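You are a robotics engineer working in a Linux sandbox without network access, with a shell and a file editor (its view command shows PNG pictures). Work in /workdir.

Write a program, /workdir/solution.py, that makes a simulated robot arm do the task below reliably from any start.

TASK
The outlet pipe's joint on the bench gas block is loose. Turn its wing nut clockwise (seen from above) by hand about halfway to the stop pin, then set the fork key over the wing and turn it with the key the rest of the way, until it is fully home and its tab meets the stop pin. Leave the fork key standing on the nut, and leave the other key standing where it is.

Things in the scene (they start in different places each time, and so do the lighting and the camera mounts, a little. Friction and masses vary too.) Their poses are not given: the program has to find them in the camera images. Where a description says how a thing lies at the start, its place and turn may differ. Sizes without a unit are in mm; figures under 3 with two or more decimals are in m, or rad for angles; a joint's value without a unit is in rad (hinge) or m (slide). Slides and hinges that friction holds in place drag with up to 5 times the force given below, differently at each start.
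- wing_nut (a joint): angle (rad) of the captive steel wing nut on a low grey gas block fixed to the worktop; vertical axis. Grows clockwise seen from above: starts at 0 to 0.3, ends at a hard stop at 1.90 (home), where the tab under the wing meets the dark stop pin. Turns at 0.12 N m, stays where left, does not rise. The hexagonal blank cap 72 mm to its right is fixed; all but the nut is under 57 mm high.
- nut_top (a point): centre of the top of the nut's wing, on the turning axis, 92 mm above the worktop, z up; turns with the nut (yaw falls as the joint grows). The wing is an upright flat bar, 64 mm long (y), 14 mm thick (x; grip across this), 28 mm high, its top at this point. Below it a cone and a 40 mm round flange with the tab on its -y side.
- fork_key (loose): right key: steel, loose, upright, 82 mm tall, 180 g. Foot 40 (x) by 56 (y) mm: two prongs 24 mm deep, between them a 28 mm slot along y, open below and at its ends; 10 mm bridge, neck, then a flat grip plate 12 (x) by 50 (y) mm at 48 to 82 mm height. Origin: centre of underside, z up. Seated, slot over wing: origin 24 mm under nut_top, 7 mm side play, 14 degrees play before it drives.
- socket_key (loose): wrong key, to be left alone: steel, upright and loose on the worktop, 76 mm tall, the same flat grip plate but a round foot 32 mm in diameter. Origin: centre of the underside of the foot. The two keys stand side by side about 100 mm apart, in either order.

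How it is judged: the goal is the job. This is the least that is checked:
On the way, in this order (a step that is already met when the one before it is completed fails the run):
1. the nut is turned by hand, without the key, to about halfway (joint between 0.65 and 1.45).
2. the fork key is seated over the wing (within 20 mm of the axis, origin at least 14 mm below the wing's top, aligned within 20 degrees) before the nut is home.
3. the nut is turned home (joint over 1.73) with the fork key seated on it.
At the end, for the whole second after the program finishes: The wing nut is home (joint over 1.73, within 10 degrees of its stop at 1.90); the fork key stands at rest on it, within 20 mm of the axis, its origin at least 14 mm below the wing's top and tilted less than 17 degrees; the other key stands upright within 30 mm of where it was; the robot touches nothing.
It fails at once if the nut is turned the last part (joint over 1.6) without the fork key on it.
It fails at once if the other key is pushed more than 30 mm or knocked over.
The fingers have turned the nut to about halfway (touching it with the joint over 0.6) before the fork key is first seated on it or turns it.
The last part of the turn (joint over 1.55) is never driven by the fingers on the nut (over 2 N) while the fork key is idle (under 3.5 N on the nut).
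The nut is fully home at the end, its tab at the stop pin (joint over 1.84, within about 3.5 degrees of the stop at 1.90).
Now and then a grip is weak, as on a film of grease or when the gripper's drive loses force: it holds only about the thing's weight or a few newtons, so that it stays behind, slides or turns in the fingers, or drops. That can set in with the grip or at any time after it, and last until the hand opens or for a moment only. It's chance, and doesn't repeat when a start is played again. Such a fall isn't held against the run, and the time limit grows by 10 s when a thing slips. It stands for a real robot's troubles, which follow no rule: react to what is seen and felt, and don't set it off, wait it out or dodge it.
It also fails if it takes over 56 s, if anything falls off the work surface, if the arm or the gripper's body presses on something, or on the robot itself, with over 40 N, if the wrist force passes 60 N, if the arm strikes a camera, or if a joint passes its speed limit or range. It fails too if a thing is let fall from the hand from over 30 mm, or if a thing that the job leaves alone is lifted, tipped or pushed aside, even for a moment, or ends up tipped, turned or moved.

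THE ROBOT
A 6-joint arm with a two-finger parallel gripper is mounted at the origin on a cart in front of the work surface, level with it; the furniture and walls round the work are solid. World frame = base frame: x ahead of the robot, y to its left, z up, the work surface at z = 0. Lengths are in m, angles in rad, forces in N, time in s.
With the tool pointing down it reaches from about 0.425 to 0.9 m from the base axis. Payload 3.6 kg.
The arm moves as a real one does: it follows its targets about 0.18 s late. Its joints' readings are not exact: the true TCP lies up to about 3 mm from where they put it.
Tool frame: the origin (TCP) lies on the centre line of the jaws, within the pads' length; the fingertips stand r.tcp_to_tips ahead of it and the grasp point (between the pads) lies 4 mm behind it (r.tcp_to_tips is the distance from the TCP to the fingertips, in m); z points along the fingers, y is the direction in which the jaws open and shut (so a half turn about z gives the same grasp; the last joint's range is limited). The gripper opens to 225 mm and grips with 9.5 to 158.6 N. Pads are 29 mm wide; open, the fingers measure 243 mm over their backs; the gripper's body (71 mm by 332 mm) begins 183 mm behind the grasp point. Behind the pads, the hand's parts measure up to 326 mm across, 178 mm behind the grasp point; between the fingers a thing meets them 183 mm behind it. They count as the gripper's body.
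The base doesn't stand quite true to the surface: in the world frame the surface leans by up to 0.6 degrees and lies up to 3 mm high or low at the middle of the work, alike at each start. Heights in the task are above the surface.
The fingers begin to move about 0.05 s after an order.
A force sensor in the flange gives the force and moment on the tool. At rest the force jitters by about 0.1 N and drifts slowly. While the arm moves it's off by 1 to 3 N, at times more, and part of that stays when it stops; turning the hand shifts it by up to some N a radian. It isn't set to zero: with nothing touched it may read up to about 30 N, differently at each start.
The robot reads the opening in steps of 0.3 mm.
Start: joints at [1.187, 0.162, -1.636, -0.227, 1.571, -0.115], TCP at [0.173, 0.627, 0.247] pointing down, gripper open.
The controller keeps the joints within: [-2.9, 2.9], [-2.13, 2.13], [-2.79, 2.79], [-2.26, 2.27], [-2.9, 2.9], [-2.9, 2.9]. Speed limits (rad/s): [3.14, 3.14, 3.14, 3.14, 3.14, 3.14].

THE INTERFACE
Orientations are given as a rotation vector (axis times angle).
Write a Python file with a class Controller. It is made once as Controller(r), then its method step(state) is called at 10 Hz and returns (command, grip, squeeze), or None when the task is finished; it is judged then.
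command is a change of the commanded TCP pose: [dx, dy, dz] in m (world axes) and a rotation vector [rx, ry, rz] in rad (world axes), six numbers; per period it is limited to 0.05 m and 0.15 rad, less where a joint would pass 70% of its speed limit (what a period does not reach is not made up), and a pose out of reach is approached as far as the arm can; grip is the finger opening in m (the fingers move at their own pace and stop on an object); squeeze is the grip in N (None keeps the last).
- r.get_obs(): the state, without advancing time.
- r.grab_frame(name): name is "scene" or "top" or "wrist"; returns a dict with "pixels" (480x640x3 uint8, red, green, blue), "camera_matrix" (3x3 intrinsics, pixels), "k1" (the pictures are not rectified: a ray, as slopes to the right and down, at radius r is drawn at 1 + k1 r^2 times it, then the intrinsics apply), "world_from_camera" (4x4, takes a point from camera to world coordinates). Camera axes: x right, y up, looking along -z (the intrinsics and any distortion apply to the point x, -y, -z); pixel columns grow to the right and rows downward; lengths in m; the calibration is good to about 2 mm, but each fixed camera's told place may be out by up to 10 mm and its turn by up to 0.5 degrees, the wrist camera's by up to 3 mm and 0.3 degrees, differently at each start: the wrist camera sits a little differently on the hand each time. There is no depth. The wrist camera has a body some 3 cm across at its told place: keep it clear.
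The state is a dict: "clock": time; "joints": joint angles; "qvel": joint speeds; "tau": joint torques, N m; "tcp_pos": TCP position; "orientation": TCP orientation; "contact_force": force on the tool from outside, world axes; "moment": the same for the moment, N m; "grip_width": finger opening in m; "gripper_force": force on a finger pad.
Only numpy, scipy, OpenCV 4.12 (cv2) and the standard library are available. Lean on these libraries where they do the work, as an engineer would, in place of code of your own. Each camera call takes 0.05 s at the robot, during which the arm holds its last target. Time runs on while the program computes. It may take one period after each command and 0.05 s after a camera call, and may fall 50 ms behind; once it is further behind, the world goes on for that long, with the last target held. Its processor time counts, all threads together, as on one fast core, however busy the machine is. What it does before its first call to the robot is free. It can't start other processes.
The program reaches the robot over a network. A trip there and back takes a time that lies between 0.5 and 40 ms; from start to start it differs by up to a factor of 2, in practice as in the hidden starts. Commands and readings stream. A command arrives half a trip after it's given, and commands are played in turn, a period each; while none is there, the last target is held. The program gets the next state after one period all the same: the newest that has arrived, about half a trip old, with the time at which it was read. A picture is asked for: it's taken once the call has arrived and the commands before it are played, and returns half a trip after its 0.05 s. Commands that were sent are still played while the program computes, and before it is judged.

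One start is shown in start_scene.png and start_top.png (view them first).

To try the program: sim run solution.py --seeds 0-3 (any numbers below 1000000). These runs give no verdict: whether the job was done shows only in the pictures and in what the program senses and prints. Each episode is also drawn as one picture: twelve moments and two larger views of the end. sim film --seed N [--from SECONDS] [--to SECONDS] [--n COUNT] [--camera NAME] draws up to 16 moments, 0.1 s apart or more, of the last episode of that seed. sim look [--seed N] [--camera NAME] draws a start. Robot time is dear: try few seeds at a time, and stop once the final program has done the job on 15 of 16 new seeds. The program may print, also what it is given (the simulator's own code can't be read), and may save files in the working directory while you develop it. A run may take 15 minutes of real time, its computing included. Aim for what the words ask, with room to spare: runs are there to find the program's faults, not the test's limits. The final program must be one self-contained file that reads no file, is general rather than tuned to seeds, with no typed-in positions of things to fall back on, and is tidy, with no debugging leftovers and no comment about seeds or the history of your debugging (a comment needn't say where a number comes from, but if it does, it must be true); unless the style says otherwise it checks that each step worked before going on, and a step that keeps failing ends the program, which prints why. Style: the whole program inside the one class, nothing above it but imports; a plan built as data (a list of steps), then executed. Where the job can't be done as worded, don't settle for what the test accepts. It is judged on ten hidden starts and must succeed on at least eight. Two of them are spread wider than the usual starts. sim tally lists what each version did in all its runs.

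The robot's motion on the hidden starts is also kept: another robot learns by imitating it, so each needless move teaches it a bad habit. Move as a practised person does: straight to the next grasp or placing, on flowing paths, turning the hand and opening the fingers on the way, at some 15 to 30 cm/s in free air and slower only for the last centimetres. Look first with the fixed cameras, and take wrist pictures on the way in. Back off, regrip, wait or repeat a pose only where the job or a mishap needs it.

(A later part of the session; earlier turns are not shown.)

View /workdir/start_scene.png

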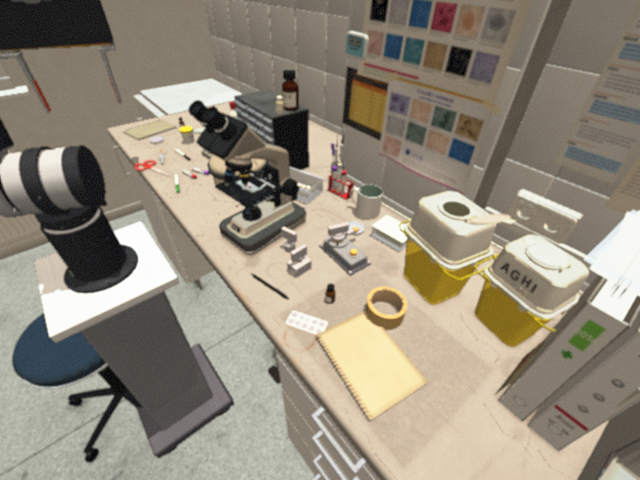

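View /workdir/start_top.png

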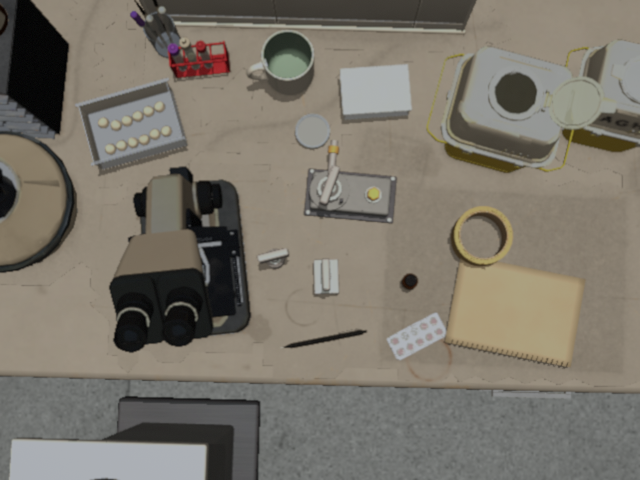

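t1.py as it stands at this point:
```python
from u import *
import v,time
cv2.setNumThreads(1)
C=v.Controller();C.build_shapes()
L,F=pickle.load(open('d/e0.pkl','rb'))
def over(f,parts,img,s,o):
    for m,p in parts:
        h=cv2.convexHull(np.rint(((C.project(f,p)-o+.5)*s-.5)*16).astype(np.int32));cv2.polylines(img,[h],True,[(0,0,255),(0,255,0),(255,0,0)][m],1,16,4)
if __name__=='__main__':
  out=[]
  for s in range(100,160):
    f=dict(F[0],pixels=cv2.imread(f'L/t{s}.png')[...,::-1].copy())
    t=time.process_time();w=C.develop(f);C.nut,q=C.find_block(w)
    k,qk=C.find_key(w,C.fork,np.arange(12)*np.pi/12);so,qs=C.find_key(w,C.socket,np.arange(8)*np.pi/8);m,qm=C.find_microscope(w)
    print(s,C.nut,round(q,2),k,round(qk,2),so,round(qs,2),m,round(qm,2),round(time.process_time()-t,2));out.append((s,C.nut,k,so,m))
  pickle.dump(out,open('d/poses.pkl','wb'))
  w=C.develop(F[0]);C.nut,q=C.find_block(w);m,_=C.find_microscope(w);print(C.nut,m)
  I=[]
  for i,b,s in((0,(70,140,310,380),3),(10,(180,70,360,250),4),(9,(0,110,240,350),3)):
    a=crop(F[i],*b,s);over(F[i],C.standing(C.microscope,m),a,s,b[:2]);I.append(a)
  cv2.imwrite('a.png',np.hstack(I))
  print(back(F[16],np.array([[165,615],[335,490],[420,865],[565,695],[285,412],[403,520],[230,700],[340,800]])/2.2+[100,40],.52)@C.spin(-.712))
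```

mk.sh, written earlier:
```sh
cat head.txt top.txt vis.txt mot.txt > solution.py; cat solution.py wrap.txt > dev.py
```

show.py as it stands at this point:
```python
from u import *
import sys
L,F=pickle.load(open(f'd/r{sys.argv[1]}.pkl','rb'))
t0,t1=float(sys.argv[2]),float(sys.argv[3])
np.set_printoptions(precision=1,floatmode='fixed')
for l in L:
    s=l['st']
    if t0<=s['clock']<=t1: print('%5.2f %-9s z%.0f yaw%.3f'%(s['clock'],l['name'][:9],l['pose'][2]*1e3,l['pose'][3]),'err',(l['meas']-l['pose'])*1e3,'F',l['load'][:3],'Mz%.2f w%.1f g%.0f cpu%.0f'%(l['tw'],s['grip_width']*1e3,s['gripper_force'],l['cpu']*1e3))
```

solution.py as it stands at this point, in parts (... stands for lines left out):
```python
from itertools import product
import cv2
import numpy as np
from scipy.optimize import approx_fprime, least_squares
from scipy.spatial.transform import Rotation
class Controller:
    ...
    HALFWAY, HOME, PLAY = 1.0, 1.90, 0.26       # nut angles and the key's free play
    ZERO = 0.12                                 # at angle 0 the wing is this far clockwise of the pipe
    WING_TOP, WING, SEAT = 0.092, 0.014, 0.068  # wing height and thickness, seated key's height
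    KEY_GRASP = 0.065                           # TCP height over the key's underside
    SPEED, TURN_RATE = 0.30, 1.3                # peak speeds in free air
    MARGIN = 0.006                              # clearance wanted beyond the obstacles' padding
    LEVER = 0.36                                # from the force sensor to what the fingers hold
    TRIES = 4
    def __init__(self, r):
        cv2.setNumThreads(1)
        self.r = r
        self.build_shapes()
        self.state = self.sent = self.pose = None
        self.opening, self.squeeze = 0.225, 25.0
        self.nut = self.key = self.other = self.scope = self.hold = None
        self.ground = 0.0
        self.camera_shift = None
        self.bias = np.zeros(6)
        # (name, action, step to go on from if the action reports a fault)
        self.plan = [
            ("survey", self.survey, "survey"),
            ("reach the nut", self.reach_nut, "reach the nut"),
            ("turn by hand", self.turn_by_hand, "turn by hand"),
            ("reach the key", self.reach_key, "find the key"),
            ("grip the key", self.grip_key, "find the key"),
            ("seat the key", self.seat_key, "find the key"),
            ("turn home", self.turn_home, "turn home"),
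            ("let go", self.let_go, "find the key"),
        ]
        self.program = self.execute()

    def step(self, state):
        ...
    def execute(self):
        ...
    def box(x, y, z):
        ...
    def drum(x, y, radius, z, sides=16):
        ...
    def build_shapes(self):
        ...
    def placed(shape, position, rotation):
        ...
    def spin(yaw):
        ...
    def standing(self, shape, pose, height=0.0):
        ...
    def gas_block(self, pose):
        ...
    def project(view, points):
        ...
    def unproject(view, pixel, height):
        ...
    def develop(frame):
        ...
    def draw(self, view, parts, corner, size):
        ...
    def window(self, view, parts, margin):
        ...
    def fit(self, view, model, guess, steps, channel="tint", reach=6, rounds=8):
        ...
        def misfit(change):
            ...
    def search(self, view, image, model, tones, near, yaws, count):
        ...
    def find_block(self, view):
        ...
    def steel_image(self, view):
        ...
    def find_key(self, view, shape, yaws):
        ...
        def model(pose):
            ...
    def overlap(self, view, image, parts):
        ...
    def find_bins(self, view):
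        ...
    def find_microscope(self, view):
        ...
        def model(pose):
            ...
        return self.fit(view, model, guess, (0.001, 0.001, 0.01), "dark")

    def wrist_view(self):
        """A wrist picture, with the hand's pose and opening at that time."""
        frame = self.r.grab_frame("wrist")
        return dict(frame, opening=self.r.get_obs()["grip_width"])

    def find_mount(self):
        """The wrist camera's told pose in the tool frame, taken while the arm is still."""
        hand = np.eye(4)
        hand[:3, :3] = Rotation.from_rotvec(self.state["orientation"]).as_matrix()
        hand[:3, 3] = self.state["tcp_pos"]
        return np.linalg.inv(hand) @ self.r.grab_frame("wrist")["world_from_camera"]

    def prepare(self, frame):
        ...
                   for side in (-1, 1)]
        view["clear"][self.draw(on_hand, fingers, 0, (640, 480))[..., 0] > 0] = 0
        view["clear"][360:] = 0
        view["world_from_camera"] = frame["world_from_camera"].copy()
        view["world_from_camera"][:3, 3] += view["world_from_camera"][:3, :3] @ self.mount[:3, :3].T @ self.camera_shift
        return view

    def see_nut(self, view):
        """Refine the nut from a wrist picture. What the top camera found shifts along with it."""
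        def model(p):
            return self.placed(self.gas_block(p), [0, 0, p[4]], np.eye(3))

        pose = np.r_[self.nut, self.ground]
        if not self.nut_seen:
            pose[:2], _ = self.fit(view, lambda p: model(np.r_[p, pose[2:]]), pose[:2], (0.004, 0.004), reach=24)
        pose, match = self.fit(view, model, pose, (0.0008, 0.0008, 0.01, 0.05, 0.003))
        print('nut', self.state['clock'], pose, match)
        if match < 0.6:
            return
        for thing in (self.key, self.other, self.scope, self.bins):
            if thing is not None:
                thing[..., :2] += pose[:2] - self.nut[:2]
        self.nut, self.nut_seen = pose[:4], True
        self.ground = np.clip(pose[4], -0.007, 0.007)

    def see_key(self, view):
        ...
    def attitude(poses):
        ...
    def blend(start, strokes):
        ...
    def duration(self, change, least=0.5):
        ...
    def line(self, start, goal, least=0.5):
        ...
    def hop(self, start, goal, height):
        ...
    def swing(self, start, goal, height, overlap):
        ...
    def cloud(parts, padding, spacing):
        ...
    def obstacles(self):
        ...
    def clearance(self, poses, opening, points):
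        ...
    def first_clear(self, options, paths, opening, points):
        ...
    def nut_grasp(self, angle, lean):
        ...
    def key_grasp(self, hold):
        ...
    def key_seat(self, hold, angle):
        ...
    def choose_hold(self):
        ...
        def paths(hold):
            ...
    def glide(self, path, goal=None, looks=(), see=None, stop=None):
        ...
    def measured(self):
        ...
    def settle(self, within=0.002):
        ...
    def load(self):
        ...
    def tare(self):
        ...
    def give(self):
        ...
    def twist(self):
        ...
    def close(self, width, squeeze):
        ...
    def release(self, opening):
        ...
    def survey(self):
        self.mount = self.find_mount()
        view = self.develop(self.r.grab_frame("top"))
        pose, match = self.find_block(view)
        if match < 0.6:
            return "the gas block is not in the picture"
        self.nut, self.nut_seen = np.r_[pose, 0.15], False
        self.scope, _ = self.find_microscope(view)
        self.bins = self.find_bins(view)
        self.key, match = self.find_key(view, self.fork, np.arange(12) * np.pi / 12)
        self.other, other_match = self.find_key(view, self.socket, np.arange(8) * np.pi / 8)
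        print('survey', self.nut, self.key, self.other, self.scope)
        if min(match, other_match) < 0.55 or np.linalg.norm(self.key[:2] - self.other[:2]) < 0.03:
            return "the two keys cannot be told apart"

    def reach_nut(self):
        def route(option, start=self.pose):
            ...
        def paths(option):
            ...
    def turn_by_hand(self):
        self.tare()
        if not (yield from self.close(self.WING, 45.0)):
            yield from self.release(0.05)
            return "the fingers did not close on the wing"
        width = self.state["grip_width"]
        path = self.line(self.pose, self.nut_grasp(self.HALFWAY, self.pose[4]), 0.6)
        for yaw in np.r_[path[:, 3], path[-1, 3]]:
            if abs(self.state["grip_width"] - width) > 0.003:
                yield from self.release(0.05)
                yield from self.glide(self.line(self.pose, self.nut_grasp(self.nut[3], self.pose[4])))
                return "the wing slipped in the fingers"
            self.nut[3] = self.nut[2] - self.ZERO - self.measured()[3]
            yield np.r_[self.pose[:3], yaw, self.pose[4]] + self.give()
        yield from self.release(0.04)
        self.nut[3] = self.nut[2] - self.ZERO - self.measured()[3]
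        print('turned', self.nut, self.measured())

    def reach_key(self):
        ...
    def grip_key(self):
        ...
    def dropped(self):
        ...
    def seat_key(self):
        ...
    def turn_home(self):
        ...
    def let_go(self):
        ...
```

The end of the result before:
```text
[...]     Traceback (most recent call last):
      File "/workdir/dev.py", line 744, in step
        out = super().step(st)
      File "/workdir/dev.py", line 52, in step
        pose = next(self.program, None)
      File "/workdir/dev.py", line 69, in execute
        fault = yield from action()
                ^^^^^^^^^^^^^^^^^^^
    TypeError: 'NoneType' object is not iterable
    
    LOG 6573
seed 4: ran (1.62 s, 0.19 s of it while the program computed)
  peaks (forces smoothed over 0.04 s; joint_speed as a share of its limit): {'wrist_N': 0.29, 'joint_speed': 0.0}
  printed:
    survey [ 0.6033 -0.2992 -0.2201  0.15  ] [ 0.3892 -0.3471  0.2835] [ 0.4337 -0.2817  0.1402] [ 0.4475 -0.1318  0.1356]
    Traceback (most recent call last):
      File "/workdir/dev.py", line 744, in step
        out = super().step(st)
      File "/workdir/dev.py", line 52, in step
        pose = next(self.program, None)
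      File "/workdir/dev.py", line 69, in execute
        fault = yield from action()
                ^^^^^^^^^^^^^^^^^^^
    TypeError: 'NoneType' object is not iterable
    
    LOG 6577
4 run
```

```bash
cd /workdir; cat > ed.py <<'E'
def sub(fn,*prs):
    s=open(fn).read()
    for a,b in prs:
        assert a in s,a
        s=s.replace(a,b)
    open(fn,'w').write(s)
E
python - <<'E'
from ed import sub
sub('mot.txt',('''        view = self.develop(self.r.grab_frame("top"))
''','''        view = self.develop(self.r.grab_frame("top"))
        yield self.pose
'''))
E
sh mk.sh; sim run dev.py --seeds 1-4
```

```text
seed 1: ran (19.74 s, 0.1 s of it while the program computed)
  peaks (forces smoothed over 0.04 s; joint_speed as a share of its limit): {'wrist_N': 30.13, 'joint_speed': 0.38}
  printed:
    survey [ 0.5716 -0.383   0.224   0.15  ] [ 0.4187 -0.4282  2.8191] [ 0.433  -0.3152  2.9605] [ 0.4449 -0.1231  0.1459]
    nut option (np.float64(0.0), 0.38, 1.1) 0.013974371250806396
    pads [-0.0015  0.002   0.0073] 0.9053779544821081
    nut 5.0833 [ 0.5754 -0.3942  0.2359  0.2806 -0.009 ] 0.9221299550357553
    nut 5.85 [ 0.5749 -0.3946  0.2356  0.2816 -0.0067] 0.9224955189090005
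    turned [ 0.5749 -0.3946  0.2356  0.999 ] [ 0.575  -0.3933  0.0741 -0.8834  0.0006]
    hold {'grip': -4.71238898038469, 'lean': np.float64(0.0), 'width': 0.012, 'seat': 0.0, 'extra': 0, 'gap': np.float64(0.01943540417275596), 'cost': np.float64(0.9056211635334119)} 0.01768260215023918
    key 10.1083 [ 0.4219 -0.4398  2.8191] [ 0.4254 -0.4387  2.8399] 0.6869299528531341
    key 10.575 [ 0.4254 -0.4387  2.8399] [ 0.4252 -0.4382  2.8206] 0.6936114820149097
    seated [ 0.0001  0.     -0.0004  0.0001 -0.0015]
    home -0.007230071300264207 1.0733295659263669 0.4471075838716494
    LOG 6772
seed 2: stopped at 7.96 s: the force at the wrist passed 60 N (7.96 s, 0.08 s of it while the program computed)
  peaks (forces smoothed over 0.04 s; joint_speed as a share of its limit): {'wrist_N': 61.74, 'joint_speed': 0.32}
  printed:
    survey [ 0.5558 -0.3595 -0.2088  0.15  ] [ 0.4193 -0.3194  1.6067] [ 0.2907 -0.3449  2.6323] [ 0.4595 -0.1306  0.1379]
    nut option (np.float64(0.13962634015954636), 0.38, 1.1) 0.03271406741809473
    pads [-0.0006 -0.0006  0.0066] 0.9144972606214691
    nut 4.975 [ 0.543  -0.3611 -0.1943  0.1994 -0.008 ] 0.9002650338707404
    nut 5.7417 [ 0.543  -0.3605 -0.2     0.1827 -0.0067] 0.8843674169541577
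seed 3: stopped at 7.88 s: the force at the wrist passed 60 N (7.88 s, 0.11 s of it while the program computed)
  peaks (forces smoothed over 0.04 s; joint_speed as a share of its limit): {'wrist_N': 60.99, 'joint_speed': 0.33}
  printed:
    survey [ 0.5785 -0.3199  0.0416  0.15  ] [ 0.4703 -0.4859  2.9452] [ 0.424  -0.2989 -0.1491] [ 0.4524 -0.1408  0.1355]
    nut option (np.float64(0.13962634015954636), 0.38, 1.1) 0.030804326178499958
    pads [-0.0027  0.0001  0.0077] 0.9130301167658676
    nut 4.8917 [ 0.5738 -0.3092  0.0507  0.1845 -0.0097] 0.888630334693274
    nut 5.6583 [ 0.5738 -0.3098  0.0465  0.2183 -0.0069] 0.8489219686542995
seed 4: stopped at 7.67 s: the force at the wrist passed 60 N (7.67 s, 0.12 s of it while the program computed)
  peaks (forces smoothed over 0.04 s; joint_speed as a share of its limit): {'wrist_N': 61.37, 'joint_speed': 0.26}
  printed:
    survey [ 0.6033 -0.2992 -0.2201  0.15  ] [ 0.3892 -0.3471  0.2835] [ 0.4337 -0.2817  0.1402] [ 0.4475 -0.1318  0.1356]
    nut option (np.float64(0.13962634015954636), 0.38, 1.1) 0.03585263048277338
    pads [-0.0034  0.      0.0055] 0.9249548033412279
    nut 4.7 [ 0.6088 -0.2985 -0.1931  0.232  -0.0125] 0.8959635280185821
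    nut 5.4667 [ 0.6077 -0.2983 -0.2001  0.2519 -0.0116] 0.8953304006834484
seed 1 drawn, picture: /workdir/pics/film_12_1.png
seed 2 drawn, picture: /workdir/pics/film_12_2.png
seed 3 drawn, picture: /workdir/pics/film_12_3.png
seed 4 drawn, picture: /workdir/pics/film_12_4.png
4 run
```

```bash
cd /workdir; python show.py 6772 6.7 9;python show.py 6772 13 19; cat > t6.py <<'E'
from t1 import *
import solution,glob
C=solution.Controller(None)
from scipy.optimize import least_squares
def corners(f):
    w=C.develop(f);m=(w['red'][...,0]>.11).astype(np.uint8);m[:250]=0
    n,l,st,c=cv2.connectedComponentsWithStats(m);i=np.argsort(-st[1:,4])[:2]+1;i=sorted(i,key=lambda k:c[k,0]);o=[]
    for k in i:
        cn=cv2.convexHull(np.argwhere(l==k)[:,::-1].astype(np.int32).copy());o.append(cv2.approxPolyDP(cn,2.5,True)[:,0].tolist())
    return o
for fn in ('6772','5406'):
    L,G=pickle.load(open(f'd/r{fn}.pkl','rb'));st=L[0]['st']
    if fn=='6772':
        H=np.eye(4);H[:3,:3]=Ro.from_rotvec(st['orientation']).as_matrix();H[:3,3]=st['tcp_pos'];M=np.linalg.inv(H)@G[0]['world_from_camera'];print(M)
    for f in G:
        if f['name']!='wrist':continue
        v=dict(C.develop(f),world_from_camera=M);i=500*f['st']['grip_width']
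        def model(p): return [(0,C.box((-p[3],p[3]),(s*(i+p[5]),s*(i+p[5]+1)),(p[4],8))-p[:3]/1000) for s in(-1,1)]
        p,q=C.fit(v,model,[0,0,0,13,-98,0],(.5,.5,1,.5,1,.5),'red',reach=8,rounds=30);print(round(2*i),p,round(q,3),corners(f))
a=crop(f,230,240,400,400,5);over(v,model(p),a,5,(230,240));cv2.imwrite('a.png',a)
E
python t6.py
```

View /workdir/a.png

```text
 6.75 reach_nut z74 yaw-0.166 err [ 1.4 -1.1 12.8  4.9 -3.5] F [ 7.8 -8.6  0.0] Mz-0.08 w50.1 g0 cpu0
 6.85 reach_nut z74 yaw-0.166 err [ 0.7 -0.5  6.2  3.1 -2.1] F [ 7.2 -8.0 -1.1] Mz-0.07 w50.1 g0 cpu0
 6.95 reach_nut z74 yaw-0.166 err [ 0.4 -0.3  2.8  1.9 -1.5] F [ 6.9 -8.3  0.1] Mz-0.07 w50.1 g0 cpu0
 7.05 turn_by_h z74 yaw-0.166 err [ 0.3 -0.2  1.6  1.2 -1.5] F [-0.0 -0.0 -0.0] Mz-0.00 w50.1 g0 cpu0
 7.15 turn_by_h z74 yaw-0.166 err [ 0.2 -0.1  1.1  0.7 -1.3] F [-0.2  0.4  0.5] Mz-0.00 w47.9 g0 cpu0
 7.25 turn_by_h z74 yaw-0.166 err [ 0.2 -0.0  0.9  0.5 -1.2] F [-0.4  0.2  0.4] Mz-0.01 w36.6 g0 cpu0
 7.35 turn_by_h z74 yaw-0.166 err [ 0.1 -0.0  0.7  0.2 -1.1] F [-0.5 -0.0  0.5] Mz-0.01 w23.3 g0 cpu0
 7.45 turn_by_h z74 yaw-0.166 err [-0.3 -0.9  0.7 -0.3 -0.7] F [ 0.2 -5.4 -2.5] Mz0.20 w13.9 g45 cpu0
 7.55 turn_by_h z74 yaw-0.195 err [-0.3 -0.9  0.8 28.5 -0.8] F [-0.5 -5.6 -2.3] Mz0.22 w13.9 g45 cpu0
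 7.65 turn_by_h z74 yaw-0.271 err [ -0.3  -0.8   0.7 104.2  -0.7] F [-0.6 -5.8 -2.2] Mz0.28 w13.9 g45 cpu0
 7.75 turn_by_h z74 yaw-0.380 err [ -0.3  -0.8   0.7 196.7  -0.8] F [-0.7 -4.4 -0.6] Mz0.29 w13.9 g45 cpu0
 7.85 turn_by_h z74 yaw-0.506 err [ -0.3  -0.7   0.7 275.3  -1.0] F [-2.6  1.6  1.0] Mz0.32 w13.9 g45 cpu0
 7.95 turn_by_h z74 yaw-0.635 err [ -0.0  -0.5   0.6 322.6  -1.3] F [-4.4  6.5  5.8] Mz0.34 w13.9 g45 cpu0
 8.05 turn_by_h z75 yaw-0.750 err [  0.3  -0.4   0.4 331.5  -1.6] F [-7.6 11.2 12.3] Mz0.37 w13.9 g45 cpu0
 8.15 turn_by_h z75 yaw-0.838 err [  0.6  -0.4  -0.1 299.5  -1.7] F [-6.9 12.9 18.7] Mz0.38 w13.9 g45 cpu1
 8.25 turn_by_h z75 yaw-0.882 err [  1.0  -0.4  -0.6 225.8  -1.6] F [-7.7 15.9 21.7] Mz0.39 w13.9 g45 cpu1
 8.35 turn_by_h z76 yaw-0.884 err [  1.4  -0.4  -1.1 126.9  -1.3] F [-5.0 15.9 23.2] Mz0.39 w13.9 g45 cpu1
 8.45 turn_by_h z76 yaw-0.884 err [ 1.6 -0.5 -1.6 56.1 -1.0] F [-1.0 15.0 23.0] Mz0.40 w13.9 g45 cpu0
 8.55 turn_by_h z76 yaw-0.884 err [ 1.7 -0.5 -1.6 20.8 -0.8] F [-0.1 14.2 23.7] Mz0.40 w13.9 g45 cpu0
 8.65 turn_by_h z76 yaw-0.884 err [ 1.4 -0.5 -1.9  6.2 -0.3] F [ 2.1 -6.0 -0.4] Mz0.05 w16.1 g0 cpu0
 8.75 reach_key z80 yaw-0.884 err [ 1.0 -0.1 -6.1  1.0  0.6] F [ 4.8 -2.8  0.1] Mz0.07 w27.4 g0 cpu16
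 8.85 reach_key z90 yaw-0.884 err [  0.5  -0.4 -15.6  -0.8   0.5] F [ 5.1 -2.5 -0.8] Mz0.07 w36.8 g0 cpu0
 8.95 reach_key z103 yaw-0.884 err [ -1.0   0.4 -27.2  -1.4   2.7] F [ 5.1 -2.9 -0.9] Mz0.05 w37.9 g0 cpu0
13.07 seat_key  z173 yaw-0.910 err [ -39.9  -11.5    1.9 -258.7    0.5] F [-5.7 -0.4 -1.4] Mz-0.10 w11.9 g30 cpu0
13.18 seat_key  z169 yaw-0.884 err [ -28.5   -8.2    5.8 -182.4    0.4] F [-5.6 -0.1 -0.1] Mz-0.13 w11.9 g30 cpu0
13.28 seat_key  z163 yaw-0.883 err [ -16.6   -4.8    9.5 -102.3    0.4] F [-4.5 -1.7 -0.9] Mz-0.12 w11.9 g30 cpu0
13.38 seat_key  z157 yaw-0.883 err [-10.1  -1.5  11.5 -50.9   4.4] F [-5.7 -2.0 -0.4] Mz-0.13 w11.9 g30 cpu0
13.47 seat_key  z151 yaw-0.883 err [ -6.8   0.3  13.1 -23.6   7.1] F [-8.4 -3.1 -2.6] Mz-0.14 w11.9 g30 cpu0
13.57 seat_key  z145 yaw-0.883 err [ -1.8  -1.5  17.8 -11.3  -1.0] F [-7.9 -3.4 -1.6] Mz-0.16 w11.9 g30 cpu1
13.68 seat_key  z139 yaw-0.883 err [ 1.1 -2.6 20.0 -5.8 -6.4] F [-6.9 -4.0 -0.1] Mz-0.13 w11.9 g30 cpu0
13.78 seat_key  z135 yaw-0.883 err [ 0.8 -1.5 17.2 -3.1 -4.2] F [-7.0 -3.7 -1.7] Mz-0.12 w11.9 g30 cpu1
13.88 seat_key  z132 yaw-0.883 err [ 0.5 -0.7 13.6 -1.7 -2.5] F [-7.0 -3.6 -1.7] Mz-0.13 w11.9 g30 cpu0
13.97 seat_key  z130 yaw-0.883 err [ 0.3 -0.3  9.3 -0.9 -1.7] F [-7.4 -3.1 -1.5] Mz-0.14 w11.9 g30 cpu0
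14.07 seat_key  z130 yaw-0.883 err [ 0.1 -0.0  5.0 -0.4 -1.3] F [-7.3 -3.2 -1.9] Mz-0.14 w11.9 g30 cpu0
14.18 seat_key  z129 yaw-0.883 err [ 0.1  0.0  3.6 -0.3 -1.1] F [0.0 0.0 0.0] Mz0.00 w11.9 g30 cpu0
14.28 seat_key  z128 yaw-0.883 err [ 0.0  0.1  3.5 -0.2 -1.2] F [-0.4 -0.1 -0.1] Mz-0.02 w11.9 g30 cpu0
14.38 seat_key  z127 yaw-0.883 err [ 0.1  0.0  3.8 -0.0 -1.5] F [-0.7 -0.1  0.2] Mz-0.02 w11.9 g30 cpu0
14.47 seat_key  z125 yaw-0.883 err [ 0.1  0.0  4.0 -0.1 -1.4] F [-0.8  0.3 -0.5] Mz-0.03 w11.9 g30 cpu0
14.57 seat_key  z124 yaw-0.883 err [ 0.0  0.1  3.9 -0.0 -1.2] F [-0.6  0.3 -0.3] Mz-0.04 w11.9 g30 cpu0
14.68 seat_key  z123 yaw-0.883 err [ 0.0  0.1  3.9 -0.0 -1.2] F [-0.1  0.0 -0.4] Mz-0.04 w11.9 g30 cpu0
14.78 seat_key  z128 yaw-0.883 err [ 0.1  0.0 -2.0  0.1 -1.5] F [-1.9  1.2  7.1] Mz-0.03 w11.9 g30 cpu0
14.88 turn_home z128 yaw-0.913 err [ 0.7 -0.5 -2.1 30.0 -3.4] F [-1.1  0.8  8.4] Mz-0.03 w11.9 g30 cpu1
14.97 turn_home z128 yaw-0.973 err [ 0.7 -0.5 -2.2 90.0 -3.4] F [-1.4  1.0  8.4] Mz-0.02 w11.9 g45 cpu0
15.07 turn_home z128 yaw-1.063 err [  0.7  -0.5  -2.4 171.9  -3.4] F [-1.3 -0.5  8.4] Mz0.02 w11.9 g45 cpu0
15.18 turn_home z128 yaw-1.153 err [  0.6  -0.4  -2.6 221.6  -3.1] F [-0.6 -2.0 10.9] Mz0.02 w11.9 g45 cpu0
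15.28 turn_home z129 yaw-1.243 err [  0.5  -0.3  -3.0 245.4  -2.8] F [-1.0 -0.5 15.4] Mz0.03 w11.9 g45 cpu0
15.38 turn_home z129 yaw-1.333 err [  0.6   0.0  -3.4 255.2  -2.3] F [ 5.3  1.2 18.0] Mz0.33 w11.9 g45 cpu0
15.47 turn_home z130 yaw-1.423 err [  0.9   0.4  -3.8 258.8  -2.0] F [ 6.2  0.4 20.5] Mz0.34 w11.9 g45 cpu0
15.57 turn_home z130 yaw-1.513 err [  0.9   0.7  -4.2 260.1  -1.4] F [ 7.8  0.1 16.7] Mz0.37 w11.9 g45 cpu0
15.68 turn_home z130 yaw-1.603 err [  0.9   1.0  -4.3 260.6  -0.5] F [11.4 -1.0 12.1] Mz0.36 w11.9 g45 cpu0
15.78 turn_home z130 yaw-1.693 err [  0.8   1.4  -4.5 260.8   0.6] F [14.5 -1.7  8.0] Mz0.39 w11.9 g45 cpu0
15.88 turn_home z130 yaw-1.783 err [  0.7   1.8  -4.5 261.1   1.5] F [15.6 -3.0  6.7] Mz0.42 w11.9 g45 cpu0
15.97 turn_home z130 yaw-1.862 err [  0.5   2.0  -4.5 249.4   2.2] F [17.0 -3.8  4.5] Mz0.43 w11.9 g45 cpu0
16.07 turn_home z130 yaw-1.917 err [  0.2   2.2  -4.5 214.9   2.5] F [15.9 -5.6  0.9] Mz0.45 w11.9 g45 cpu0
16.18 turn_home z130 yaw-1.955 err [  0.0   2.3  -4.4 169.9   2.7] F [15.6 -4.9  0.3] Mz0.45 w11.9 g45 cpu0
16.27 turn_home z130 yaw-1.982 err [ -0.2   2.3  -4.4 128.2   2.8] F [16.6 -5.9 -1.6] Mz0.45 w11.9 g45 cpu0
16.38 turn_home z130 yaw-2.001 err [-0.3  2.4 -4.2 94.9  2.8] F [16.2 -7.3 -1.7] Mz0.44 w11.9 g45 cpu0
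16.48 turn_home z130 yaw-2.016 err [-0.3  2.4 -4.1 72.2  2.8] F [15.7 -7.0 -2.9] Mz0.46 w11.9 g45 cpu0
16.57 turn_home z130 yaw-2.031 err [-0.2  2.4 -3.7 60.5  2.6] F [18.4 -6.8 -2.7] Mz0.53 w11.9 g45 cpu0
16.68 turn_home z130 yaw-2.046 err [ 0.0  2.3 -3.3 55.6  2.5] F [19.2 -7.5 -2.5] Mz0.55 w11.9 g45 cpu1
16.77 turn_home z130 yaw-2.061 err [ 0.1  2.2 -2.9 53.8  2.3] F [19.5 -7.5 -2.6] Mz0.56 w11.9 g45 cpu0
16.88 turn_home z130 yaw-2.076 err [ 0.2  2.1 -2.5 53.2  2.1] F [19.7 -7.4 -3.0] Mz0.59 w11.9 g45 cpu0
16.98 turn_home z130 yaw-2.091 err [ 0.4  2.0 -2.1 53.1  2.0] F [19.2 -7.8 -2.8] Mz0.66 w11.9 g45 cpu0
17.07 let_go    z130 yaw-2.041 err [  0.4   2.1  -2.1 -10.5   1.0] F [ 17.4 -10.0  -4.5] Mz1.07 w11.9 g45 cpu0
17.18 let_go    z130 yaw-1.992 err [  0.3   2.1  -2.0 -71.1   0.0] F [ 16.5 -10.4  -5.7] Mz1.28 w11.9 g46 cpu0
17.27 let_go    z130 yaw-1.992 err [  0.3   2.1  -1.9 -64.8   0.1] F [ 16.7 -10.2  -5.4] Mz1.09 w11.9 g46 cpu0
17.38 let_go    z130 yaw-1.992 err [  0.1   2.1  -1.9 -32.8  -0.1] F [ 5.8 -6.7 -1.3] Mz0.14 w14.1 g0 cpu0
17.48 let_go    z133 yaw-1.992 err [ -0.6   2.8  -5.5 -11.7   0.8] F [ 6.6 -4.8  0.1] Mz0.14 w25.5 g0 cpu0
17.57 let_go    z141 yaw-1.992 err [ -0.0   2.3 -12.2  -3.2   0.6] F [ 6.3 -5.0  0.8] Mz0.13 w37.9 g0 cpu0
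17.68 let_go    z153 yaw-1.992 err [  0.2   2.1 -22.3  -0.2   1.0] F [ 5.9 -5.3  0.7] Mz0.12 w41.6 g0 cpu0
17.77 let_go    z165 yaw-1.992 err [ -0.3   2.5 -32.9   0.8   2.3] F [ 5.9 -5.3 -2.0] Mz0.11 w41.8 g0 cpu0
17.88 let_go    z178 yaw-1.992 err [  0.1   2.2 -36.6   1.3   2.1] F [ 7.1 -5.3  0.2] Mz0.12 w42.1 g0 cpu0
17.98 let_go    z189 yaw-1.992 err [  0.6   1.3 -35.0   1.4   0.4] F [ 6.3 -5.3  1.2] Mz0.11 w42.1 g0 cpu0
18.07 let_go    z197 yaw-1.992 err [  0.9   1.1 -30.1   1.4   0.0] F [ 7.2 -4.2  2.0] Mz0.12 w42.1 g0 cpu0
18.18 let_go    z200 yaw-1.992 err [  0.9   1.0 -21.2   1.4  -0.1] F [ 6.5 -5.2  1.8] Mz0.12 w42.1 g0 cpu0
18.27 let_go    z200 yaw-1.992 err [  0.9   1.0 -11.1   1.4  -0.3] F [ 7.0 -4.7  2.2] Mz0.14 w42.1 g0 cpu11
18.43 -         z200 yaw-1.992 err [ 0.9  1.1 -2.2  1.5 -0.5] F [ 6.3 -5.4  1.8] Mz0.11 w42.1 g0 cpu0
[[-0.0006  0.98    0.199   0.0815]
 [ 1.      0.0005  0.0005  0.0068]
 [ 0.0004  0.199  -0.98   -0.2859]
 [ 0.      0.      0.      1.    ]]
225 [  0.3064   2.1885   1.6002  13.1513 -97.4348  -0.3648] 0.909 [[[111, 260], [115, 304], [26, 379], [19, 379], [11, 317]], [[583, 379], [578, 379], [500, 303], [504, 260], [590, 317]]]
50 [   1.0375    2.2481    0.8266   15.0199 -103.3998    0.5101] 0.929 [[[262, 260], [263, 307], [238, 382], [230, 384], [226, 321], [257, 261]], [[369, 383], [365, 383], [355, 343], [350, 304], [352, 260], [370, 319]]]
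50 [  -0.92      2.1002    7.018    14.524  -101.2169   -0.046 ] 0.926 [[[261, 260], [263, 306], [237, 381], [229, 383], [226, 321], [257, 261]], [[369, 383], [365, 383], [362, 377], [349, 300], [350, 264], [353, 260], [370, 319]]]
38 [   0.8571    2.361     1.2736   15.2987 -107.6053    0.5841] 0.911 [[[272, 260], [273, 307], [252, 381], [244, 383], [242, 320], [267, 261]], [[353, 384], [349, 383], [346, 374], [339, 304], [339, 266], [342, 260], [355, 322]]]
38 [   0.4727    2.3123    2.9032   15.0619 -107.8349    0.4608] 0.916 [[[272, 260], [273, 307], [252, 381], [244, 383], [242, 319], [267, 261]], [[353, 384], [350, 384], [346, 373], [339, 305], [339, 264], [342, 260], [355, 322]]]
42 [   0.1213    2.3045    3.1451   14.6529 -104.4597    0.4028] 0.925 [[[269, 260], [270, 305], [247, 381], [239, 383], [237, 319], [264, 261]], [[359, 383], [355, 383], [352, 377], [343, 308], [345, 260], [360, 321]]]
50 [  1.2217  -0.4812   3.9148  14.7766 -98.1458   0.4213] 0.929 [[[266, 261], [268, 306], [243, 384], [236, 384], [234, 320], [262, 261]], [[375, 385], [368, 375], [354, 303], [356, 261], [377, 320]]]
50 [  0.9935  -0.4171   5.0179  14.5775 -97.085    0.3992] 0.93 [[[265, 261], [267, 305], [243, 384], [237, 385], [234, 320], [262, 261]], [[372, 386], [354, 304], [357, 261], [377, 320], [376, 384]]]
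38 [  2.651   -0.3706   2.0186  15.4574 -98.7989   0.9845] 0.918 [[[275, 261], [277, 307], [259, 382], [251, 385], [249, 322], [271, 264]], [[361, 385], [357, 385], [354, 378], [344, 306], [346, 261], [362, 322]]]
38 [  2.0373  -0.4032   1.6634  15.046  -99.7713   0.8937] 0.922 [[[276, 261], [277, 308], [259, 384], [251, 385], [249, 322], [271, 264]], [[360, 385], [354, 378], [344, 306], [346, 261], [362, 323]]]
42 [  0.9468  -0.5259   6.2191  14.9381 -97.3304   0.4554] 0.923 [[[272, 261], [274, 304], [254, 385], [247, 386], [244, 321], [267, 265]], [[366, 385], [362, 385], [358, 374], [347, 302], [350, 261], [367, 321]]]
```

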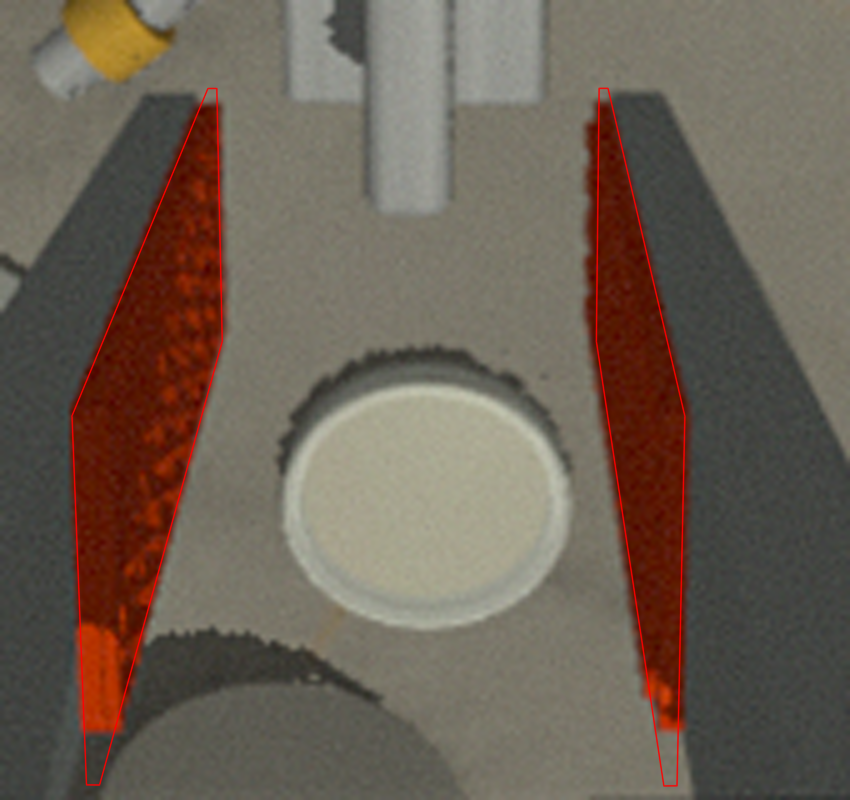

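```bash
cd /workdir; cat > t6.py <<'E'
from t1 import *
import solution,glob
C=solution.Controller(None)
fs=[pickle.load(open('d/s1.pkl','rb'))[1]['wrist']]+[pickle.load(open(f'd/r{k}.pkl','rb'))[1][0] for k in(6576,6574,6573,6577)]
L,G=pickle.load(open(f'd/r6772.pkl','rb'));st=L[0]['st']
H=np.eye(4);H[:3,:3]=Ro.from_rotvec(st['orientation']).as_matrix();H[:3,3]=st['tcp_pos'];M=np.linalg.inv(H)@G[0]['world_from_camera']
import os
for s in range(200,212):
    if not os.path.exists(f'L/w{s}.png'): os.system(f"mv $(sim look --seed {s} --camera wrist | cut -d' ' -f2) L/w{s}.png")
    fs.append(dict(fs[0],pixels=cv2.imread(f'L/w{s}.png')[...,::-1].copy()))
for f in fs:
    v=dict(C.develop(f),world_from_camera=M);i=112.5
    def model(p): return [(0,C.box((-p[3],p[3]),(s*(i+p[5]),s*(i+p[5]+1)),(p[4],8))-p[:3]/1000) for s in(-1,1)]
    p,q=C.fit(v,model,[0,0,0,13,-98,0],(.5,.5,1,.5,1,.5),'red',reach=10,rounds=30)
    p2,q2=C.fit(v,lambda p:model(np.r_[p,13,-97,0]),[0,0,0],(.5,.5,.5),'red',reach=10,rounds=12);print(p,round(q,3),p2,round(q2,3))
a=crop(f,0,230,640,400,3);over(v,model(np.r_[p2,13,-97,0]),a,3,(0,230));cv2.imwrite('a.png',a)
E
python t6.py
```

View /workdir/a.png

```text
[  2.0834  -0.3672  -1.2847  13.5081 -97.137    1.4679] 0.957 [ 0.943  -0.4189  1.6221] 0.935
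[  0.4484   2.1669   2.6382  13.234  -96.1877  -0.2713] 0.951 [0.5651 2.2992 1.5662] 0.93
[  2.2801  -0.1754  -1.9597  13.5269 -97.2909   1.3452] 0.965 [ 1.2337 -0.3215  0.395 ] 0.926
[  0.1947   0.4025  -0.0373  13.453  -97.2329   1.2165] 0.961 [-0.6996  0.3945  2.1691] 0.93
[ -0.6222  -0.0452  -0.5631  13.3297 -95.1032   0.8671] 0.968 [-1.3826 -0.0162 -0.9248] 0.936
[ -0.9282   0.7164   0.0946  13.3946 -96.264    0.6418] 0.954 [-1.6049  0.7604  0.5127] 0.915
[ -0.1125   0.8689  -0.1391  13.3359 -96.0709   0.4946] 0.947 [-0.5139  0.8252 -0.234 ] 0.925
[  1.3111   1.2105   0.5255  13.3204 -96.6208  -0.2704] 0.948 [ 1.3536  1.2532 -0.2346] 0.931
[ -0.2946  -0.1478   0.4601  13.2767 -94.4929  -0.0156] 0.981 [-0.3045 -0.1064 -2.1333] 0.954
[ -0.0375   0.6927   1.785   13.2352 -95.2303   0.082 ] 0.969 [-0.1046  0.8898  0.0217] 0.922
[ -1.3477   1.9399  -0.6885  13.648  -95.956    2.1377] 0.969 [-2.8426  1.8194  2.1898] 0.932
[ -1.0794  -0.0449  -0.4424  13.5158 -95.623    1.0652] 0.958 [-1.958  -0.0333  0.2075] 0.93
[ -1.8267   2.5482  -0.8335  13.5913 -95.4059   1.9544] 0.974 [-3.2907  2.4658  1.088 ] 0.941
[ -0.96    -0.819    0.48    13.4943 -97.0809   1.1761] 0.964 [-1.8399 -0.9165  2.5697] 0.945
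[  0.129    0.7856   1.7271  13.4849 -95.3744   1.0963] 0.976 [-0.8118  0.823   2.1206] 0.924
[  0.8372  -1.5778   2.3127  13.3301 -94.8228   0.0756] 0.966 [ 0.6575 -1.5544  0.9234] 0.93
[ -1.1254   0.9369   0.9566  13.4725 -95.7662   0.7661] 0.964 [-1.6765  0.8143  1.1921] 0.921
```

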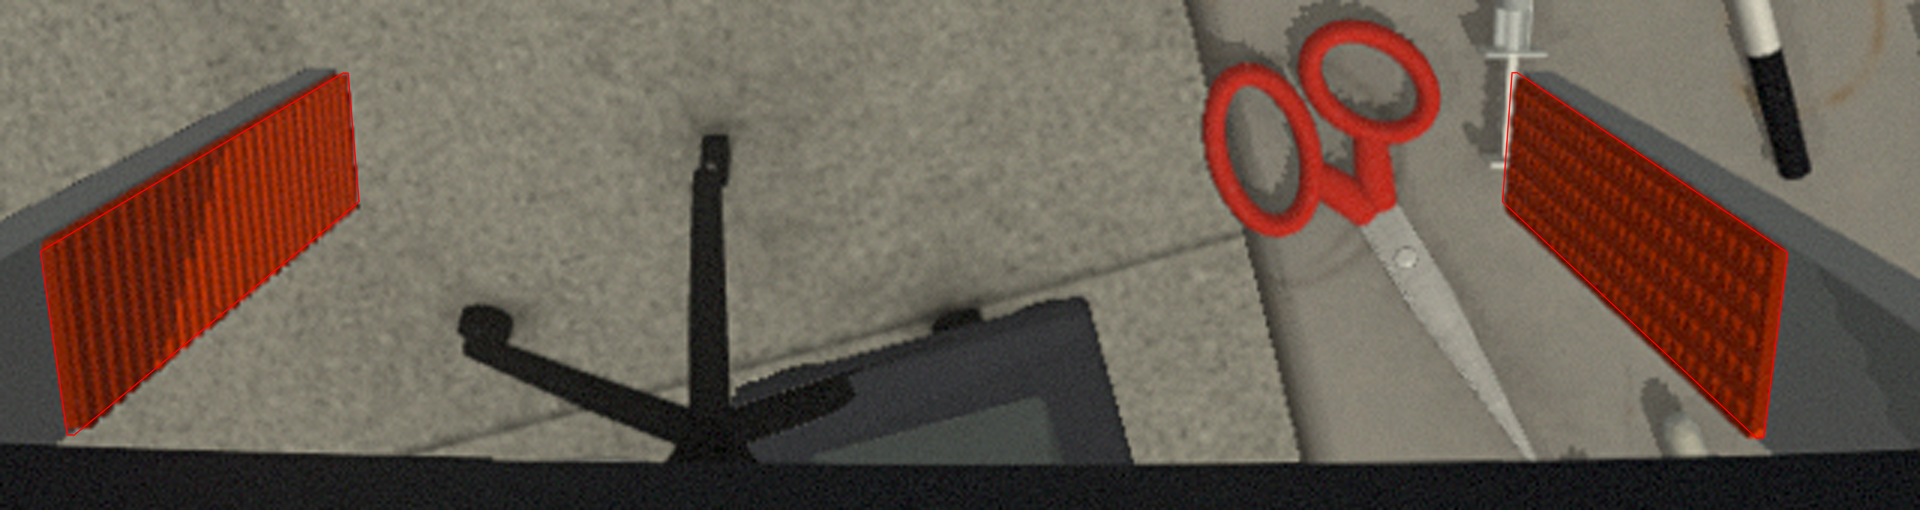

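```bash
cd /workdir; python - <<'E'
from ed import sub
s=open('mot.txt').read()
a=s.index('    def find_mount');b=s.index('    def see_nut')
s=s[:a]+'''    def calibrate(self, frame):
        """Find where the wrist camera really sits on the still, open hand, from the red pads."""
        hand = np.eye(4)
        hand[:3, :3] = Rotation.from_rotvec(self.state["orientation"]).as_matrix()
        hand[:3, 3] = self.state["tcp_pos"]
        self.mount = np.linalg.inv(hand) @ frame["world_from_camera"]
        inner = 500 * frame["opening"] + 0.8
        pads = [(0, self.box((-13.4, 13.4), (side * inner, side * (inner + 1)), (-96, 8))) for side in (-1, 1)]
        shift, match = self.fit(dict(self.develop(frame), world_from_camera=self.mount),
                                lambda s: self.placed(pads, -s, np.eye(3)), np.zeros(3), [0.0005] * 3, "red", 10, 12)
        print('pads', shift, match)
        self.correction = np.eye(4)
        if match > 0.8:
            self.correction[:3, 3] = self.mount[:3, :3].T @ shift

    def prepare(self, frame):
        """Develop a wrist picture, correct its camera's pose and mask out the hand."""
        view = self.develop(dict(frame, world_from_camera=frame["world_from_camera"] @ self.correction))
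        inner = 500 * frame["opening"]
        fingers = [(0, self.box((-17, 17), (side * (inner - 1), side * (inner + 12)), (-190, 10))) for side in (-1, 1)]
        on_hand = dict(view, world_from_camera=self.mount @ self.correction)
        view["clear"][self.draw(on_hand, fingers, 0, (640, 480))[..., 0] > 0] = 0
        view["clear"][360:] = 0
        return view

'''+s[b:]
open('mot.txt','w').write(s)
sub('mot.txt',('''        self.mount = self.find_mount()
        view = self.develop(self.r.grab_frame("top"))
        yield self.pose
''','''        frame, view = self.wrist_view(), self.develop(self.r.grab_frame("top"))
        yield self.pose
        self.calibrate(frame)
'''),('self.close(self.WING, 45.0)','self.close(self.WING, 30.0)'))
sub('top.txt',('self.camera_shift = None','self.mount = self.correction = None'))
s=open('wrap.txt').read()
s=s.replace("s._c._fr.append(dict(f, name=n, st=s._r.get_obs(), step=s._c._name()))","s._c._put(('f', dict(f, name=n, st=s._r.get_obs(), step=s._c._name())))")
s=s.replace("s._fr = []; s._log = []; s._id = None","s._id = '%04d' % (int(_tm.time() * 1000) % 10000); print('LOG', s._id); s._f = open(f'/workdir/d/q{s._id}.pkl', 'wb')")
s=s.replace("s._log.append(dict(","s._put(('l', dict(").replace("tw=s.twist()))","tw=s.twist())))")
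s=s[:s.index("        if out is None or")]+"        return out\n    def _put(s, x):\n        _pk.dump(x, s._f); s._f.flush()\n"
open('wrap.txt','w').write(s)
open('u.py','a').write('''
def load(k):
    L=[];F=[];f=open(f'd/q{k}.pkl','rb')
    try:
        while 1:
            t,x=pickle.load(f);(L if t=='l' else F).append(x)
    except EOFError: return L,F
''')
sub('show.py',("pickle.load(open(f'd/r{sys.argv[1]}.pkl','rb'))","load(sys.argv[1])"))
E
sh mk.sh; sim run dev.py --seeds 2 | tee o.txt; python show.py $(grep LOG o.txt|awk '{print $2}') 6.5 9.3
```

```text
seed 2: ran (12.13 s, 0.12 s of it while the program computed)
  peaks (forces smoothed over 0.04 s; joint_speed as a share of its limit): {'wrist_N': 52.65, 'joint_speed': 0.36}
  printed:
    LOG 5207
    pads [ 0.0019 -0.0003  0.0002] 0.9567971484185052
    survey [ 0.5558 -0.3595 -0.2088  0.15  ] [ 0.4193 -0.3194  1.6067] [ 0.2907 -0.3449  2.6323] [ 0.4595 -0.1306  0.1379]
    nut option (np.float64(0.13962634015954636), 0.38, 1.1) 0.03271406741809473
    nut 5.0167 [ 0.5455 -0.3622 -0.1947  0.1703 -0.0011] 0.900543933821823
    nut 5.7833 [ 0.5456 -0.3622 -0.1974  0.1736 -0.0012] 0.8855251093257818
    turned [ 0.5456 -0.3622 -0.1974  0.9966] [ 0.5442 -0.3612  0.0807 -1.314   0.1408]
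    hold {'grip': -3.141592653589793, 'lean': np.float64(0.17453292519943295), 'width': 0.05, 'seat': 1.5707963267948966, 'extra': 0, 'gap': np.float64(0.017591096014594305), 'cost': np.float64(2.2018170152543695)} 0.017591096014594305
    key 9.65 [ 0.4091 -0.322   1.6067] [ 0.4109 -0.3237  1.6024] 0.512707321976555
    key 10.1167 [ 0.4091 -0.322   1.6067] [ 0.4093 -0.3242  1.6549] 0.49115981175827217
    10.8 s, reach the key: the wrist camera does not see the key
    Giving up: 'reach the key' keeps failing.
seed 2 drawn, picture: /workdir/pics/film_13_2.png
1 run
 6.58 reach_nut z84 yaw-0.491 err [ 1.4 -1.1 24.6  0.7 -3.2] F [ 4.2 -9.0 -1.7] Mz0.11 w50.1 g0 cpu0
 6.68 reach_nut z82 yaw-0.491 err [ 1.1 -0.8 16.6  0.4 -2.8] F [ 3.4 -8.3 -2.2] Mz0.12 w50.1 g0 cpu0
 6.78 reach_nut z82 yaw-0.491 err [ 0.7 -0.4  8.8  0.3 -1.9] F [ 4.1 -8.4 -1.8] Mz0.15 w50.1 g0 cpu0
 6.88 reach_nut z82 yaw-0.491 err [ 0.3 -0.2  4.0  0.0 -1.4] F [ 4.0 -8.6 -0.5] Mz0.14 w50.1 g0 cpu0
 6.98 turn_by_h z82 yaw-0.491 err [ 0.2 -0.1  1.8 -0.0 -1.4] F [-0.0 -0.0 -0.0] Mz0.00 w50.1 g0 cpu0
 7.08 turn_by_h z82 yaw-0.491 err [ 0.2 -0.1  1.1 -0.1 -1.4] F [-0.2  0.5  0.3] Mz0.01 w48.5 g0 cpu0
 7.18 turn_by_h z82 yaw-0.491 err [ 0.2 -0.0  0.9 -0.1 -1.5] F [-0.2  0.3  0.4] Mz0.01 w37.4 g0 cpu0
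 7.28 turn_by_h z82 yaw-0.491 err [ 0.1 -0.0  0.7 -0.2 -1.4] F [-0.4  0.3  0.4] Mz-0.00 w24.4 g0 cpu0
 7.38 turn_by_h z82 yaw-0.491 err [ 0.2  0.1  0.7 -0.6 -1.3] F [1.8 4.7 2.0] Mz-0.29 w14.1 g31 cpu0
 7.48 turn_by_h z82 yaw-0.516 err [ 0.2  0.0  0.7 24.5 -1.3] F [2.2 5.2 2.0] Mz-0.26 w14.1 g30 cpu0
 7.58 turn_by_h z82 yaw-0.585 err [ 0.2 -0.0  0.7 92.6 -1.3] F [2.3 5.0 2.3] Mz-0.23 w14.1 g30 cpu0
 7.68 turn_by_h z82 yaw-0.685 err [  0.1  -0.1   0.5 181.1  -1.1] F [-1.8  7.8  5.6] Mz0.26 w13.9 g30 cpu0
 7.78 turn_by_h z82 yaw-0.805 err [  0.4  -0.4   0.3 263.1  -1.9] F [-9.7 12.5 11.7] Mz0.45 w13.9 g30 cpu0
 7.88 turn_by_h z82 yaw-0.934 err [  1.0  -0.9  -0.4 320.7  -2.9] F [-18.9  18.6  28.8] Mz0.42 w13.9 g30 cpu0
 7.98 turn_by_h z83 yaw-1.061 err [  1.6  -1.4  -1.5 349.0  -3.2] F [-19.5  20.3  46.5] Mz0.43 w13.9 g30 cpu0
 8.08 turn_by_h z84 yaw-1.173 err [  1.8  -1.6  -2.4 345.4  -2.5] F [-9.1 11.6 42.3] Mz0.45 w13.9 g30 cpu0
 8.18 turn_by_h z85 yaw-1.260 err [  1.6  -1.5  -2.9 309.4  -2.8] F [-0.4  3.3 28.2] Mz0.45 w13.9 g30 cpu1
 8.28 turn_by_h z85 yaw-1.310 err [  1.4  -1.4  -3.1 240.8  -2.8] F [ 7.6 -2.8 12.8] Mz0.47 w13.9 g30 cpu0
 8.38 turn_by_h z85 yaw-1.317 err [  1.0  -1.2  -3.0 145.7  -2.5] F [15.1 -8.1  1.7] Mz0.48 w13.9 g30 cpu0
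 8.48 turn_by_h z85 yaw-1.317 err [ 0.7 -1.0 -3.0 70.1 -1.9] F [ 18.8 -11.3  -3.8] Mz0.46 w13.9 g30 cpu0
 8.58 turn_by_h z85 yaw-1.317 err [ 0.6 -1.0 -3.0 28.7 -1.5] F [ 17.7 -11.1  -4.4] Mz0.47 w13.9 g30 cpu0
 8.68 turn_by_h z85 yaw-1.317 err [ 0.3 -0.9 -3.2 10.6 -0.7] F [ 2.0 -3.6  1.0] Mz0.05 w15.5 g0 cpu0
 8.78 reach_key z88 yaw-1.317 err [-0.9 -0.3 -7.8  3.4  1.1] F [ 2.2 -3.3 -1.8] Mz0.04 w26.3 g0 cpu17
 8.88 reach_key z98 yaw-1.317 err [ -0.6  -0.6 -15.3   1.2  -0.7] F [ 2.1 -3.2 -1.1] Mz0.06 w39.1 g0 cpu0
 8.98 reach_key z110 yaw-1.317 err [ -0.6   0.1 -25.4   0.4  -0.9] F [ 2.7 -3.9 -0.3] Mz0.06 w52.1 g0 cpu0
 9.08 reach_key z124 yaw-1.320 err [ -1.2   2.1 -35.7   2.7   4.2] F [ 1.6 -2.7 -4.2] Mz0.05 w65.6 g0 cpu0
 9.18 reach_key z136 yaw-1.343 err [ 13.5  -2.4 -37.6  24.8  -0.8] F [ 3.6 -2.7 -2.6] Mz0.05 w74.5 g0 cpu0
 9.28 reach_key z145 yaw-1.380 err [ 36.6  -9.6 -33.5  60.0  -8.7] F [ 5.0 -4.1 -0.5] Mz0.06 w75.9 g0 cpu1
```

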